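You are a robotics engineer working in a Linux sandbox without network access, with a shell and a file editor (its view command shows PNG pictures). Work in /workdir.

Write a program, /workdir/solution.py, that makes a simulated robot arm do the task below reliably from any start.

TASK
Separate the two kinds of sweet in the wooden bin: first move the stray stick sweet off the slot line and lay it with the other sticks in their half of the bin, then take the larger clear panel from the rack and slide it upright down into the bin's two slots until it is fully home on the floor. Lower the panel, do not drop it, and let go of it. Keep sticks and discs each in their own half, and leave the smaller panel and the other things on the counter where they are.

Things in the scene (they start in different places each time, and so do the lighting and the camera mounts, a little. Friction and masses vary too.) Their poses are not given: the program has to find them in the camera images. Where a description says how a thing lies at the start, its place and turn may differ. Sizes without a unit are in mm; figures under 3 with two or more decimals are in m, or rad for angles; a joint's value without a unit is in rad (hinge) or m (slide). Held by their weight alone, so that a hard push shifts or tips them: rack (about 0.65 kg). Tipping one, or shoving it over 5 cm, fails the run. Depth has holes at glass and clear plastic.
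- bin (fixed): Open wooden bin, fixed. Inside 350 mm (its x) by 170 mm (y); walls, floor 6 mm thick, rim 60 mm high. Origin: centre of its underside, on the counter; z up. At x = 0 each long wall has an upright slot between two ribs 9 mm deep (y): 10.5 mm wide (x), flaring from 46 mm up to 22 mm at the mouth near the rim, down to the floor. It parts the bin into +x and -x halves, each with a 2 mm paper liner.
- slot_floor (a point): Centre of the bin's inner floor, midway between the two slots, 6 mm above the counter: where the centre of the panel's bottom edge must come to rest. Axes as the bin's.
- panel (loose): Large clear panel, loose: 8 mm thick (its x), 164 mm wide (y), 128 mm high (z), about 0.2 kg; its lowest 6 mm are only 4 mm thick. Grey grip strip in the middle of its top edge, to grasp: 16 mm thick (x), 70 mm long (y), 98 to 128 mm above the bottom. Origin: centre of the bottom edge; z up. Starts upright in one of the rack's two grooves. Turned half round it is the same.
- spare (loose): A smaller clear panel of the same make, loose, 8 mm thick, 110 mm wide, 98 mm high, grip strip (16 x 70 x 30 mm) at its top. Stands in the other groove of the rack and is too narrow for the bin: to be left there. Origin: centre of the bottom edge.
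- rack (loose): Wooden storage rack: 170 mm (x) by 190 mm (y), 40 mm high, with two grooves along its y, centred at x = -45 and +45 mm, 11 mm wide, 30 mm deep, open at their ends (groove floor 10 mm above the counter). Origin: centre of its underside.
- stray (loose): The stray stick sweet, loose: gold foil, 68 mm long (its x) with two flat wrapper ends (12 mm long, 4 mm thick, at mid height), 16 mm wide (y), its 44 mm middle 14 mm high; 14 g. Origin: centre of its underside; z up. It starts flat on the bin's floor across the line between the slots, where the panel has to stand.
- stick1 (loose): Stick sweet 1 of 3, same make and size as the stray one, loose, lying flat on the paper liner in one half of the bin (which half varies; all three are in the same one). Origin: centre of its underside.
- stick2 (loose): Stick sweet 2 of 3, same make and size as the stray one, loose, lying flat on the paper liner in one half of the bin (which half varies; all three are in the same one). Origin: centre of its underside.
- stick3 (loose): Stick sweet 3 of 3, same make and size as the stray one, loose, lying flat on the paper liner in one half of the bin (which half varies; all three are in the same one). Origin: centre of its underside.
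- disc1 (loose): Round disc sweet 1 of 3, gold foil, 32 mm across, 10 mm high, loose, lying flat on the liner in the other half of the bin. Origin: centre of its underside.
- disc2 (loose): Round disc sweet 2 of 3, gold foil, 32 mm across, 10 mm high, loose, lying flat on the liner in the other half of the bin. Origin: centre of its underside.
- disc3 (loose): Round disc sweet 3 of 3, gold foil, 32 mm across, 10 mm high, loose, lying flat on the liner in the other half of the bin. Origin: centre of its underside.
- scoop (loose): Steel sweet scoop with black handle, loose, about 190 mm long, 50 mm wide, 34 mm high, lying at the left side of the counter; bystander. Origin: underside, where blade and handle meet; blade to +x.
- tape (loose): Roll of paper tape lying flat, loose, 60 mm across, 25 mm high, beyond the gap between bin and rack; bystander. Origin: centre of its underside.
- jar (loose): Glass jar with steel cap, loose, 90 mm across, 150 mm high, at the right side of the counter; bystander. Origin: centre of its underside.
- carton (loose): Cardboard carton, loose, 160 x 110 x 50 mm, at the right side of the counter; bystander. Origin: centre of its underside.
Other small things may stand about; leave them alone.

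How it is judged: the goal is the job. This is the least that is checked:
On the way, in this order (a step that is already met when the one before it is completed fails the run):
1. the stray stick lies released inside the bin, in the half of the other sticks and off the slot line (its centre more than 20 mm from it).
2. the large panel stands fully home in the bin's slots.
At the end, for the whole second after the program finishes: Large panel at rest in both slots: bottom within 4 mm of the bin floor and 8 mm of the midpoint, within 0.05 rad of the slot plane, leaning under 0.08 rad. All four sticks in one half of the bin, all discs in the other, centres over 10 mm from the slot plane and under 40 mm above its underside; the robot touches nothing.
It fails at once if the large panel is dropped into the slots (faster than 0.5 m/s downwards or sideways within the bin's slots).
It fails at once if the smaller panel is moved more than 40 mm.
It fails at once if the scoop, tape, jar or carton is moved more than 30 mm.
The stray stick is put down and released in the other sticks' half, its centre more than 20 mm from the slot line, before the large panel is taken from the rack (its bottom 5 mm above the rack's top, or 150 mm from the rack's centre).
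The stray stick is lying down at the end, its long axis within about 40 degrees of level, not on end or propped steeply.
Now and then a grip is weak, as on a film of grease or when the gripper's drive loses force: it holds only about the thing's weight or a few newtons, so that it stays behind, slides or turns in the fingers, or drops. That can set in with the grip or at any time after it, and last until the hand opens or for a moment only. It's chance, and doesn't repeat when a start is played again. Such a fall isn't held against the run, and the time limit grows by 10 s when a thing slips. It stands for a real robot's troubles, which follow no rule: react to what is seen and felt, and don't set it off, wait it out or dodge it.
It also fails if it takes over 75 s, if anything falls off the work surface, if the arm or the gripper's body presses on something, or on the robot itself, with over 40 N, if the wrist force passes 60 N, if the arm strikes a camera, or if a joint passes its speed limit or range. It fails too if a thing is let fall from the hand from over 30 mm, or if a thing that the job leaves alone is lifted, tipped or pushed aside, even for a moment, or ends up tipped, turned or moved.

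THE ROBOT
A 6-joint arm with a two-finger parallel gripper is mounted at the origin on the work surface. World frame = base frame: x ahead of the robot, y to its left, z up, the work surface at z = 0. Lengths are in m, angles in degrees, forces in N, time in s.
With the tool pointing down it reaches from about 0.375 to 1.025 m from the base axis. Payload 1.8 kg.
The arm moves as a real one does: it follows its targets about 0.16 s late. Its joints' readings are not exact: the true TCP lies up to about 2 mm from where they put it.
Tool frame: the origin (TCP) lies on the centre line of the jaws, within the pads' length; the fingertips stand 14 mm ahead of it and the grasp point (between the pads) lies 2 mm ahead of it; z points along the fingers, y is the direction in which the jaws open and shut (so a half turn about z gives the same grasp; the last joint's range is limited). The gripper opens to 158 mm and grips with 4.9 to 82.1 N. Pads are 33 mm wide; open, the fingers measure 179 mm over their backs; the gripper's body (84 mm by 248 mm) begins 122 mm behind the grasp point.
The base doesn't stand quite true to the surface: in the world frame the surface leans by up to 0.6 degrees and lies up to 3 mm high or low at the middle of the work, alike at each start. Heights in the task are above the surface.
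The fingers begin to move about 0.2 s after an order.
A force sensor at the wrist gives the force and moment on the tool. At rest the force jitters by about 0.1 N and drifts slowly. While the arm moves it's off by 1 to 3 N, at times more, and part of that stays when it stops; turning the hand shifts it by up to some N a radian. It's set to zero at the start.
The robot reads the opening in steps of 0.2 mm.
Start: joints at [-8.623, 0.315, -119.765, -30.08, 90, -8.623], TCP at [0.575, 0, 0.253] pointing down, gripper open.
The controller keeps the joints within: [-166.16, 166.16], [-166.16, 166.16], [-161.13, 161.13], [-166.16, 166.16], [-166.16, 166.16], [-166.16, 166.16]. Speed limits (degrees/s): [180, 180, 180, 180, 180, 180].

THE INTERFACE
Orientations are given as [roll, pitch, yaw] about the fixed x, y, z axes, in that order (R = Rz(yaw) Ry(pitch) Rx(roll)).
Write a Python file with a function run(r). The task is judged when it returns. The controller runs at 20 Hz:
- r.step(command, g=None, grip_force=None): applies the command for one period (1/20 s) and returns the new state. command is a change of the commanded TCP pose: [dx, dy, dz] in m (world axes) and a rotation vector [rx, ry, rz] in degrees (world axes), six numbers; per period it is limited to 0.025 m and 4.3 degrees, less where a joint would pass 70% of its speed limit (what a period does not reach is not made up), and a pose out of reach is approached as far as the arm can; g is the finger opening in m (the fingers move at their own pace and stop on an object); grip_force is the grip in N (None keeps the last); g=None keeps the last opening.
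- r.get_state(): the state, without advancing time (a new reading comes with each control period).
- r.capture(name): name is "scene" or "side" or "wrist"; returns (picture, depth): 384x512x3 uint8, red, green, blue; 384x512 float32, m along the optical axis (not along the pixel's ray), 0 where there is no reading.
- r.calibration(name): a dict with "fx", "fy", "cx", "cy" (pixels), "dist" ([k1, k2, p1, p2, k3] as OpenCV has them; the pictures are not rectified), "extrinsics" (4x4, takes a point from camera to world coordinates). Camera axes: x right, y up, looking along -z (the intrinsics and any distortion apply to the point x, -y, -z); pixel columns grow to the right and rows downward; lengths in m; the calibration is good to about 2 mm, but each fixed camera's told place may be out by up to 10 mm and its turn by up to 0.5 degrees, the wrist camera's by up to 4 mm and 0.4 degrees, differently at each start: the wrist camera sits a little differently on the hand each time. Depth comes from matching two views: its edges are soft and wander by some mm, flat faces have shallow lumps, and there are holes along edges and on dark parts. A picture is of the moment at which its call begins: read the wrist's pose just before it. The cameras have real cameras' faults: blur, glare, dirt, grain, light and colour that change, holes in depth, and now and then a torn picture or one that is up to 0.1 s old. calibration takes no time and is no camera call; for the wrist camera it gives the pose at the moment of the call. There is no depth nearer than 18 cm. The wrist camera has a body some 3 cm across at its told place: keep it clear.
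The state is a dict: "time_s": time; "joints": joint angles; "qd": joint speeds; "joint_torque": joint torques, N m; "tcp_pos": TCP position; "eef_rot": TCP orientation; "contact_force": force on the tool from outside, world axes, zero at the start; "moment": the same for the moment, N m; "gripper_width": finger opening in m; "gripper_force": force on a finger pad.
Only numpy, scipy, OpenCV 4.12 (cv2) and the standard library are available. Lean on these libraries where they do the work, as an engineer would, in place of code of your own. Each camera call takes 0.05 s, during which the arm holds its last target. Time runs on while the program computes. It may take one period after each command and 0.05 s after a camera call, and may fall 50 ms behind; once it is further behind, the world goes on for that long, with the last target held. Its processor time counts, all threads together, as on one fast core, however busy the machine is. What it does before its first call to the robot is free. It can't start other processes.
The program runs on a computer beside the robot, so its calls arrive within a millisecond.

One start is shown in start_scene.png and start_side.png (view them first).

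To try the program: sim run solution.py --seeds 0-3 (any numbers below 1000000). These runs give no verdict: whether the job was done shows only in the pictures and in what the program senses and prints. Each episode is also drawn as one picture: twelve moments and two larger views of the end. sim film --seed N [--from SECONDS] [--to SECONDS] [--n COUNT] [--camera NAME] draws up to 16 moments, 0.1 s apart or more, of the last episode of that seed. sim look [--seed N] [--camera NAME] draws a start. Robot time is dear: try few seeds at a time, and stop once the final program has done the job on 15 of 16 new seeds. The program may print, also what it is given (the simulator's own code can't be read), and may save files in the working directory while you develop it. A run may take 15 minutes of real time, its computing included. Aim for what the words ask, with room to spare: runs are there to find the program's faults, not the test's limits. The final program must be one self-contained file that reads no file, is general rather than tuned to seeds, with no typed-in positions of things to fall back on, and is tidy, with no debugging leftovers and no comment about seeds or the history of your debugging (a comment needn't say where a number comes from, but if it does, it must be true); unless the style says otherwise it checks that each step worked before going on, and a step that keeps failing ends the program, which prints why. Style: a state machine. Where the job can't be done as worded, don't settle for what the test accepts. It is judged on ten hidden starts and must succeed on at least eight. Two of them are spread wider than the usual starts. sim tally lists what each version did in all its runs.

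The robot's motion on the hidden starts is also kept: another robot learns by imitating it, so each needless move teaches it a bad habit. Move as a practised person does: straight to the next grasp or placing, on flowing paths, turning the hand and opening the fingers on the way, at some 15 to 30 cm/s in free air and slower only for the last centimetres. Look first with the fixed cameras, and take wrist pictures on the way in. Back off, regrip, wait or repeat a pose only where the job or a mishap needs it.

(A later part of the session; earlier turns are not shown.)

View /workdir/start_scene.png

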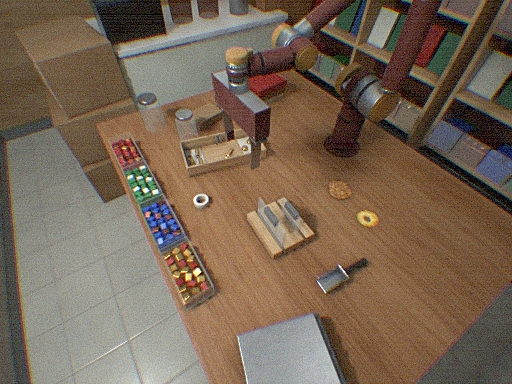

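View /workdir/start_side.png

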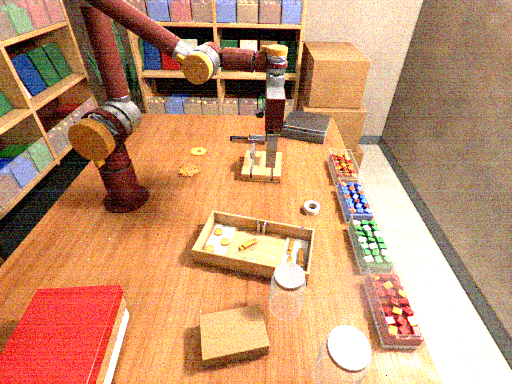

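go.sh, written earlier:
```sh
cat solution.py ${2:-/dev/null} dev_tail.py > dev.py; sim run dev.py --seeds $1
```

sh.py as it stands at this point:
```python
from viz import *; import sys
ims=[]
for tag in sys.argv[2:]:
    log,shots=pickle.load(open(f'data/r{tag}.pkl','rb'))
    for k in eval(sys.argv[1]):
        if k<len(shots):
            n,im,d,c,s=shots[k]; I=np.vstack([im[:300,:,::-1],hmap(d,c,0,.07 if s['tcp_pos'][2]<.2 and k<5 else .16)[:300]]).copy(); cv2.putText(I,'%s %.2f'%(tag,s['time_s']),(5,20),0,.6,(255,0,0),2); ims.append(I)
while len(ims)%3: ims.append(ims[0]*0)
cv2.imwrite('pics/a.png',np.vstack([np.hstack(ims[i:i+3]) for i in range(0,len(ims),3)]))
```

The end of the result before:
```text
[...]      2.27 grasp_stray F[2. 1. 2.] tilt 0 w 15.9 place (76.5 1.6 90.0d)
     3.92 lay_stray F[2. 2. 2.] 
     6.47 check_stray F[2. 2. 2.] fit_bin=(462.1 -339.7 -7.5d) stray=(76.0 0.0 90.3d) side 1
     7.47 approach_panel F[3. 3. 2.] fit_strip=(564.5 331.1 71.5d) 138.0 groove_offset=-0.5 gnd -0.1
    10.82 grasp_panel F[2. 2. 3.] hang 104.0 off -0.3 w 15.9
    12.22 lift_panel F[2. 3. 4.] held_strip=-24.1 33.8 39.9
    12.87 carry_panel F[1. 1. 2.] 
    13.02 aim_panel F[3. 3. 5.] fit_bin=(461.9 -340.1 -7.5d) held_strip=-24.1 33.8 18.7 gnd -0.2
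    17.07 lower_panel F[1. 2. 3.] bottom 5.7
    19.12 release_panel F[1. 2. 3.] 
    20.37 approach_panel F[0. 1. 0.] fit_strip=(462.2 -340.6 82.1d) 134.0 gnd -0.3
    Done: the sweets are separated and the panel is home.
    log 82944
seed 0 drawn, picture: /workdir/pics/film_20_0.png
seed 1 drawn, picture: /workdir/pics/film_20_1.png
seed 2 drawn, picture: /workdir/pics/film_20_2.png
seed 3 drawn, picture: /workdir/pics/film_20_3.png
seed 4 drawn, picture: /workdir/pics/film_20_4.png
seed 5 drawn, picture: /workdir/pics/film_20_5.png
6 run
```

```bash
cd /workdir; cat > sp.py <<'E'
import pickle,sys,numpy as np,cv2
ims=[]
for tag in sys.argv[1:]:
    log,shots=pickle.load(open(f'data/r{tag}.pkl','rb'))
    t=np.array([l[1]['time_s'] for l in log]);p=np.array([l[3] for l in log]);w=np.array([l[1]['gripper_width'] for l in log])
    v=np.linalg.norm(np.diff(p,axis=0),axis=1)/np.diff(t); yw=abs(np.diff(np.unwrap(np.radians([l[1]['eef_rot'][2] for l in log]))))/np.diff(t)
    I=np.full((330,1500,3),255,np.uint8); k=1500/t[-1]
    for y in(0,.1,.2,.3): cv2.line(I,(0,int(320-y*900)),(1500,int(320-y*900)),(220,)*3)
    for T,Y,c in((t[1:],v,(0,0,255)),(t,p[:,2],(255,0,0)),(t,w,(0,160,0)),(t[1:],yw/10,(0,180,220))): cv2.polylines(I,[np.int32(np.c_[T*k,320-Y*900])],False,c,1,cv2.LINE_AA)
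    for i in range(len(log)):
        if i==0 or log[i][0]!=log[i-1][0]: cv2.putText(I,log[i][0],(int(t[i]*k),12+12*(i%3)),0,.4,(0,0,0)); cv2.line(I,(int(t[i]*k),0),(int(t[i]*k),330),(200,)*3)
    ims.append(I)
cv2.imwrite('pics/a.png',np.vstack(ims))
E
python3 sp.py 73430 21685; sh go.sh 6-15 > out1.txt; grep -v "survey\|carry_panel\|lay_stray\|release_p\|printed\|drawn" out1.txt | cut -c1-170
```

View /workdir/pics/a.png

```text
seed 6: ran (13.87 s, 0.22 s of it while the program computed)
  peaks (forces smoothed over 0.04 s; joint_speed as a share of its limit): {'wrist_N': 20.02, 'joint_speed': 0.46}
     0.37 approach_stray F[2. 2. 3.] fit_bin=(492.6 304.3 -4.2d) stray=(8.8 -34.4 169.1d) side -1 gnd 0.3
     1.97 grasp_stray F[2. 2. 3.] tilt 0 w 15.9 place (-72.5 -25.0 90.0d)
     6.02 check_stray F[2. 2. 2.] fit_bin=(492.2 304.0 -4.2d) stray=(-71.0 -24.0 89.9d) side -1
     7.07 approach_panel F[1. 2. 3.] fit_strip=(552.0 -81.2 -76.3d) 138.3 groove_offset=-0.2 gnd 0.3
     9.22 grasp_panel F[2. 1. 2.] hang 103.9 off -0.3 w 15.9
    11.6 s: the panel is not held firmly
    10.62 lift_panel F[2. 2. 3.] held_strip=-11.8 34.2 51.8
    12.5 s: the panel is caught on its way down
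    11.57 lower_panel F[ 6.  3. 20.] held_strip=-11.8 34.2 32.2 bottom 34.4
    12.52 free_panel F[ 5.  2. 19.] 
    Stopped: caught.
    log 77795
seed 7: ran (17.8 s, 0.2 s of it while the program computed)
  peaks (forces smoothed over 0.04 s; joint_speed as a share of its limit): {'wrist_N': 11.08, 'joint_speed': 0.37}
     0.35 approach_stray F[2. 3. 3.] fit_bin=(535.7 -148.6 -9.2d) stray=(-23.3 9.0 127.7d) side 1 gnd -0.4
     1.80 grasp_stray F[2. 2. 2.] tilt 0 w 15.9 place (74.5 9.0 90.0d)
     5.15 check_stray F[2. 2. 3.] fit_bin=(536.1 -148.7 -9.3d) stray=(73.7 10.0 90.4d) side 1
     6.15 approach_panel F[3. 3. 3.] fit_strip=(488.2 237.0 -64.1d) 138.1 groove_offset=0.8 gnd -0.1
     8.25 grasp_panel F[1. 2. 2.] hang 103.9 off -0.1 w 15.9
     9.65 lift_panel F[3. 1. 4.] held_strip=-24.0 34.0 23.6
    10.45 aim_panel F[3. 3. 4.] fit_bin=(536.1 -148.7 -9.1d) held_strip=-23.9 34.0 40.8 gnd -0.3
    13.10 lower_panel F[5. 2. 9.] bottom 5.9
    16.40 approach_panel F[0. 1. 1.] fit_strip=(537.4 -149.3 -99.2d) 134.1 gnd -0.4
    Done: the sweets are separated and the panel is home.
    log 30930
seed 8: ran (19.92 s, 0.22 s of it while the program computed)
  peaks (forces smoothed over 0.04 s; joint_speed as a share of its limit): {'wrist_N': 5.0, 'joint_speed': 0.43}
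     0.37 approach_stray F[2. 3. 2.] fit_bin=(500.8 285.4 9.6d) stray=(8.6 -29.3 -155.4d) side 1 gnd 1.1
     1.87 grasp_stray F[2. 2. 2.] tilt 0 w 15.9 place (72.5 -25.0 90.0d)
     5.57 check_stray F[3. 1. 2.] fit_bin=(500.7 285.9 9.8d) stray=(72.0 -25.4 89.9d) side 1
     6.57 approach_panel F[3. 3. 3.] fit_strip=(451.2 -260.3 73.2d) 137.8 groove_offset=0.2 gnd -1.2
     9.52 grasp_panel F[2. 1. 3.] hang 103.9 off -0.0 w 15.9
    10.92 lift_panel F[3. 2. 5.] held_strip=-24.1 34.0 49.6
    11.77 aim_panel F[4. 3. 5.] fit_bin=(500.8 285.8 9.8d) held_strip=-24.0 34.4 28.6 gnd 1.3
    15.22 lower_panel F[2. 1. 5.] bottom 5.7
    18.52 approach_panel F[2. 0. 1.] fit_strip=(499.8 286.1 100.2d) 133.8 gnd 1.3
    Done: the sweets are separated and the panel is home.
    log 1044
seed 9: ran (20.06 s, 0.31 s of it while the program computed)
  peaks (forces smoothed over 0.04 s; joint_speed as a share of its limit): {'wrist_N': 7.76, 'joint_speed': 0.45}
     0.46 approach_stray F[2. 3. 2.] fit_bin=(516.2 -265.2 9.5d) stray=(1.0 -16.6 -178.2d) side -1 gnd 0.0
     2.06 grasp_stray F[2. 2. 2.] tilt 0 w 15.9 place (-68.5 -16.6 90.0d)
     6.31 check_stray F[1. 3. 2.] fit_bin=(515.3 -264.5 9.5d) stray=(-68.0 -18.0 90.2d) side -1
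     7.36 approach_panel F[3. 3. 3.] fit_strip=(495.8 207.8 89.3d) 137.8 groove_offset=0.4 gnd -0.5
    10.06 grasp_panel F[1. 1. 2.] hang 103.9 off -0.1 w 15.9
    11.46 lift_panel F[2. 2. 4.] held_strip=-24.1 33.3 22.0
    12.26 aim_panel F[2. 3. 4.] fit_bin=(515.6 -264.2 9.6d) held_strip=-24.0 33.3 16.1 gnd 0.2
    15.36 lower_panel F[3. 2. 7.] bottom 5.8
    18.66 approach_panel F[0. 0. 1.] fit_strip=(516.1 -265.2 100.3d) 133.8 gnd 0.2
    Done: the sweets are separated and the panel is home.
    log 4208
seed 10: ran (21.9 s, 0.2 s of it while the program computed)
  peaks (forces smoothed over 0.04 s; joint_speed as a share of its limit): {'wrist_N': 3.51, 'joint_speed': 0.39}
     0.35 approach_stray F[2. 2. 2.] fit_bin=(553.1 139.1 -12.0d) stray=(-3.3 9.3 48.0d) side -1 gnd -0.8
     1.55 grasp_stray F[2. 2. 2.] tilt 0 w 15.9 place (-70.5 9.3 90.0d)
     3.65 lost_stray F[2. 3. 3.] 
     4.95 approach_stray F[2. 2. 2.] fit_bin=(553.2 139.2 -12.0d) stray=(-5.0 9.9 50.4d) side -1 gnd -0.9
     5.80 grasp_stray F[1. 2. 2.] tilt 0 w 15.9 place (-70.5 9.9 90.0d)
     9.10 check_stray F[2. 2. 3.] fit_bin=(552.8 138.9 -12.1d) stray=(-71.0 9.0 90.0d) side -1
    10.15 approach_panel F[3. 2. 4.] fit_strip=(543.1 -224.1 117.0d) 137.8 groove_offset=-0.1 gnd 0.4
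    12.35 grasp_panel F[2. 1. 1.] hang 103.9 off 0.3 w 15.9
    13.75 lift_panel F[2. 1. 4.] held_strip=-23.8 34.5 43.6
    14.55 aim_panel F[3. 3. 4.] fit_bin=(552.8 138.6 -11.8d) held_strip=-23.8 34.5 68.1 gnd -0.8
    17.25 lower_panel F[2. 2. 3.] bottom 5.5
    20.50 approach_panel F[0. 1. 2.] fit_strip=(553.2 139.0 77.9d) 133.8 gnd -0.9
    Done: the sweets are separated and the panel is home.
    log 1561
seed 11: ran (18.86 s, 0.21 s of it while the program computed)
  peaks (forces smoothed over 0.04 s; joint_speed as a share of its limit): {'wrist_N': 11.18, 'joint_speed': 0.37}
     0.36 approach_stray F[3. 2. 2.] fit_bin=(473.6 269.4 -16.2d) stray=(26.3 -18.2 -149.0d) side -1 gnd 0.5
     1.86 grasp_stray F[3. 3. 2.] tilt 0 w 15.9 place (-70.5 -18.2 90.0d)
     5.56 check_stray F[2. 2. 3.] fit_bin=(474.1 270.0 -16.2d) stray=(-69.1 -19.0 90.2d) side -1
     6.61 approach_panel F[3. 3. 3.] fit_strip=(507.2 -168.6 93.5d) 138.0 groove_offset=-0.5 gnd -0.8
     9.06 grasp_panel F[2. 1. 2.] hang 103.9 off 0.2 w 15.9
    10.46 lift_panel F[2. 2. 5.] held_strip=-24.2 35.2 38.4
    11.26 aim_panel F[2. 3. 5.] fit_bin=(474.6 269.9 -16.2d) held_strip=-24.2 35.0 41.6 gnd 0.7
    14.21 lower_panel F[ 5.  3. 10.] bottom 6.1
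    17.46 approach_panel F[1. 0. 1.] fit_strip=(475.6 271.4 73.9d) 134.1 gnd 0.7
    Done: the sweets are separated and the panel is home.
    log 89791
seed 12: ran (19.36 s, 0.21 s of it while the program computed)
  peaks (forces smoothed over 0.04 s; joint_speed as a share of its limit): {'wrist_N': 14.33, 'joint_speed': 0.45}
     0.36 approach_stray F[2. 3. 2.] fit_bin=(539.8 -180.4 -11.2d) stray=(-28.9 8.6 172.3d) side 1 gnd 0.1
     1.61 grasp_stray F[3. 2. 2.] tilt 0 w 15.9 place (76.5 8.6 90.0d)
     5.66 check_stray F[2. 2. 2.] fit_bin=(539.3 -180.8 -11.2d) stray=(77.2 9.0 90.9d) side 1
     6.66 approach_panel F[3. 3. 4.] fit_strip=(571.4 334.1 -80.3d) 138.3 groove_offset=-0.1 gnd 0.1
     9.21 grasp_panel F[2. 1. 2.] hang 103.9 off 0.2 w 15.9
    10.61 lift_panel F[2. 1. 4.] held_strip=-24.2 34.1 42.4
    11.41 aim_panel F[2. 3. 4.] fit_bin=(539.9 -181.3 -11.0d) held_strip=-24.3 34.3 56.2 gnd 0.0
    14.71 lower_panel F[ 6.  3. 12.] bottom 6.5
    17.96 approach_panel F[0. 0. 2.] fit_strip=(540.2 -181.3 -101.3d) 134.3 gnd 0.1
    Done: the sweets are separated and the panel is home.
    log 21888
seed 13: ran (21.92 s, 0.22 s of it while the program computed)
  peaks (forces smoothed over 0.04 s; joint_speed as a share of its limit): {'wrist_N': 3.87, 'joint_speed': 0.34}
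     0.37 approach_stray F[2. 3. 2.] fit_bin=(542.9 -119.4 -8.2d) stray=(-34.2 -1.1 118.5d) side 1 gnd -0.7
     1.97 grasp_stray F[2. 2. 2.] tilt 0 w 15.9 place (76.5 -1.1 90.0d)
     4.12 lost_stray F[2. 2. 3.] 
     5.42 approach_stray F[3. 2. 2.] fit_bin=(542.8 -119.4 -8.3d) stray=(-34.3 1.3 118.0d) side 1 gnd -0.7
     6.27 grasp_stray F[2. 2. 2.] tilt 0 w 15.9 place (76.5 1.3 90.0d)
     9.67 check_stray F[2. 3. 2.] fit_bin=(542.9 -118.7 -8.3d) stray=(76.0 1.4 89.9d) side 1
    10.67 approach_panel F[3. 3. 4.] fit_strip=(679.8 227.2 -108.0d) 137.9 groove_offset=-0.2 gnd -0.3
    12.47 grasp_panel F[2. 2. 1.] hang 104.0 off 0.2 w 15.9
    13.87 lift_panel F[2. 1. 5.] held_strip=-24.2 33.6 16.4
    14.67 aim_panel F[2. 2. 4.] fit_bin=(542.5 -119.3 -8.2d) held_strip=-24.2 33.7 8.5 gnd -0.7
    17.27 lower_panel F[2. 1. 4.] bottom 5.9
    20.52 approach_panel F[1. 0. 0.] fit_strip=(544.2 -119.7 -97.5d) 133.9 gnd -0.7
    Done: the sweets are separated and the panel is home.
    log 90465
seed 14: ran (21.68 s, 0.18 s of it while the program computed)
  peaks (forces smoothed over 0.04 s; joint_speed as a share of its limit): {'wrist_N': 5.78, 'joint_speed': 0.4}
     0.33 approach_stray F[2. 3. 3.] fit_bin=(548.4 -217.3 12.4d) stray=(1.1 -3.6 -159.2d) side 1 gnd 0.3
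     1.78 grasp_stray F[3. 2. 2.] tilt 0 w 15.9 place (78.5 -3.6 90.0d)
     3.93 lost_stray F[2. 1. 2.] 
     5.23 approach_stray F[2. 1. 2.] fit_bin=(548.3 -217.3 12.3d) stray=(-0.3 -1.8 -156.6d) side 1 gnd 0.3
     5.93 grasp_stray F[3. 2. 3.] tilt 0 w 15.9 place (78.5 -1.8 90.0d)
     9.68 check_stray F[2. 1. 2.] fit_bin=(547.7 -217.4 12.4d) stray=(78.0 -2.0 90.1d) side 1
    10.68 approach_panel F[3. 3. 4.] fit_strip=(516.3 110.1 75.9d) 138.2 groove_offset=0.2 gnd -0.1
    12.33 grasp_panel F[2. 2. 2.] hang 103.9 off -0.2 w 15.9
    13.73 lift_panel F[3. 1. 4.] held_strip=-24.2 34.4 46.3
    14.53 aim_panel F[2. 2. 4.] fit_bin=(547.4 -217.7 12.3d) held_strip=-24.1 34.3 35.8 gnd 0.3
    17.03 lower_panel F[2. 1. 5.] bottom 6.2
    20.28 approach_panel F[1. 1. 0.] fit_strip=(548.5 -218.1 102.1d) 134.2 gnd 0.3
    Done: the sweets are separated and the panel is home.
    log 27651
seed 15: ran (18.29 s, 0.19 s of it while the program computed)
  peaks (forces smoothed over 0.04 s; joint_speed as a share of its limit): {'wrist_N': 3.97, 'joint_speed': 0.29}
     0.34 approach_stray F[3. 2. 3.] fit_bin=(510.0 225.2 -15.7d) stray=(19.9 8.5 86.4d) side -1 gnd -0.6
     1.89 grasp_stray F[2. 1. 2.] tilt 0 w 15.9 place (-70.5 8.5 90.0d)
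     5.24 check_stray F[2. 2. 3.] fit_bin=(510.3 225.2 -15.8d) stray=(-70.0 9.0 90.2d) side -1
     6.29 approach_panel F[2. 3. 3.] fit_strip=(604.3 -160.9 71.9d) 138.2 groove_offset=-0.3 gnd 0.4
     8.49 grasp_panel F[2. 1. 2.] hang 104.0 off -0.1 w 15.9
     9.89 lift_panel F[2. 1. 4.] held_strip=-22.0 34.2 40.6
    10.94 aim_panel F[3. 3. 5.] fit_bin=(510.0 224.6 -15.6d) held_strip=-22.1 34.4 35.2 gnd -0.7
    13.69 lower_panel F[3. 1. 4.] bottom 6.0
    16.89 approach_panel F[1. 1. 1.] fit_strip=(510.1 224.6 73.8d) 134.1 gnd -0.6
    Done: the sweets are separated and the panel is home.
    log 92420
10 run
```

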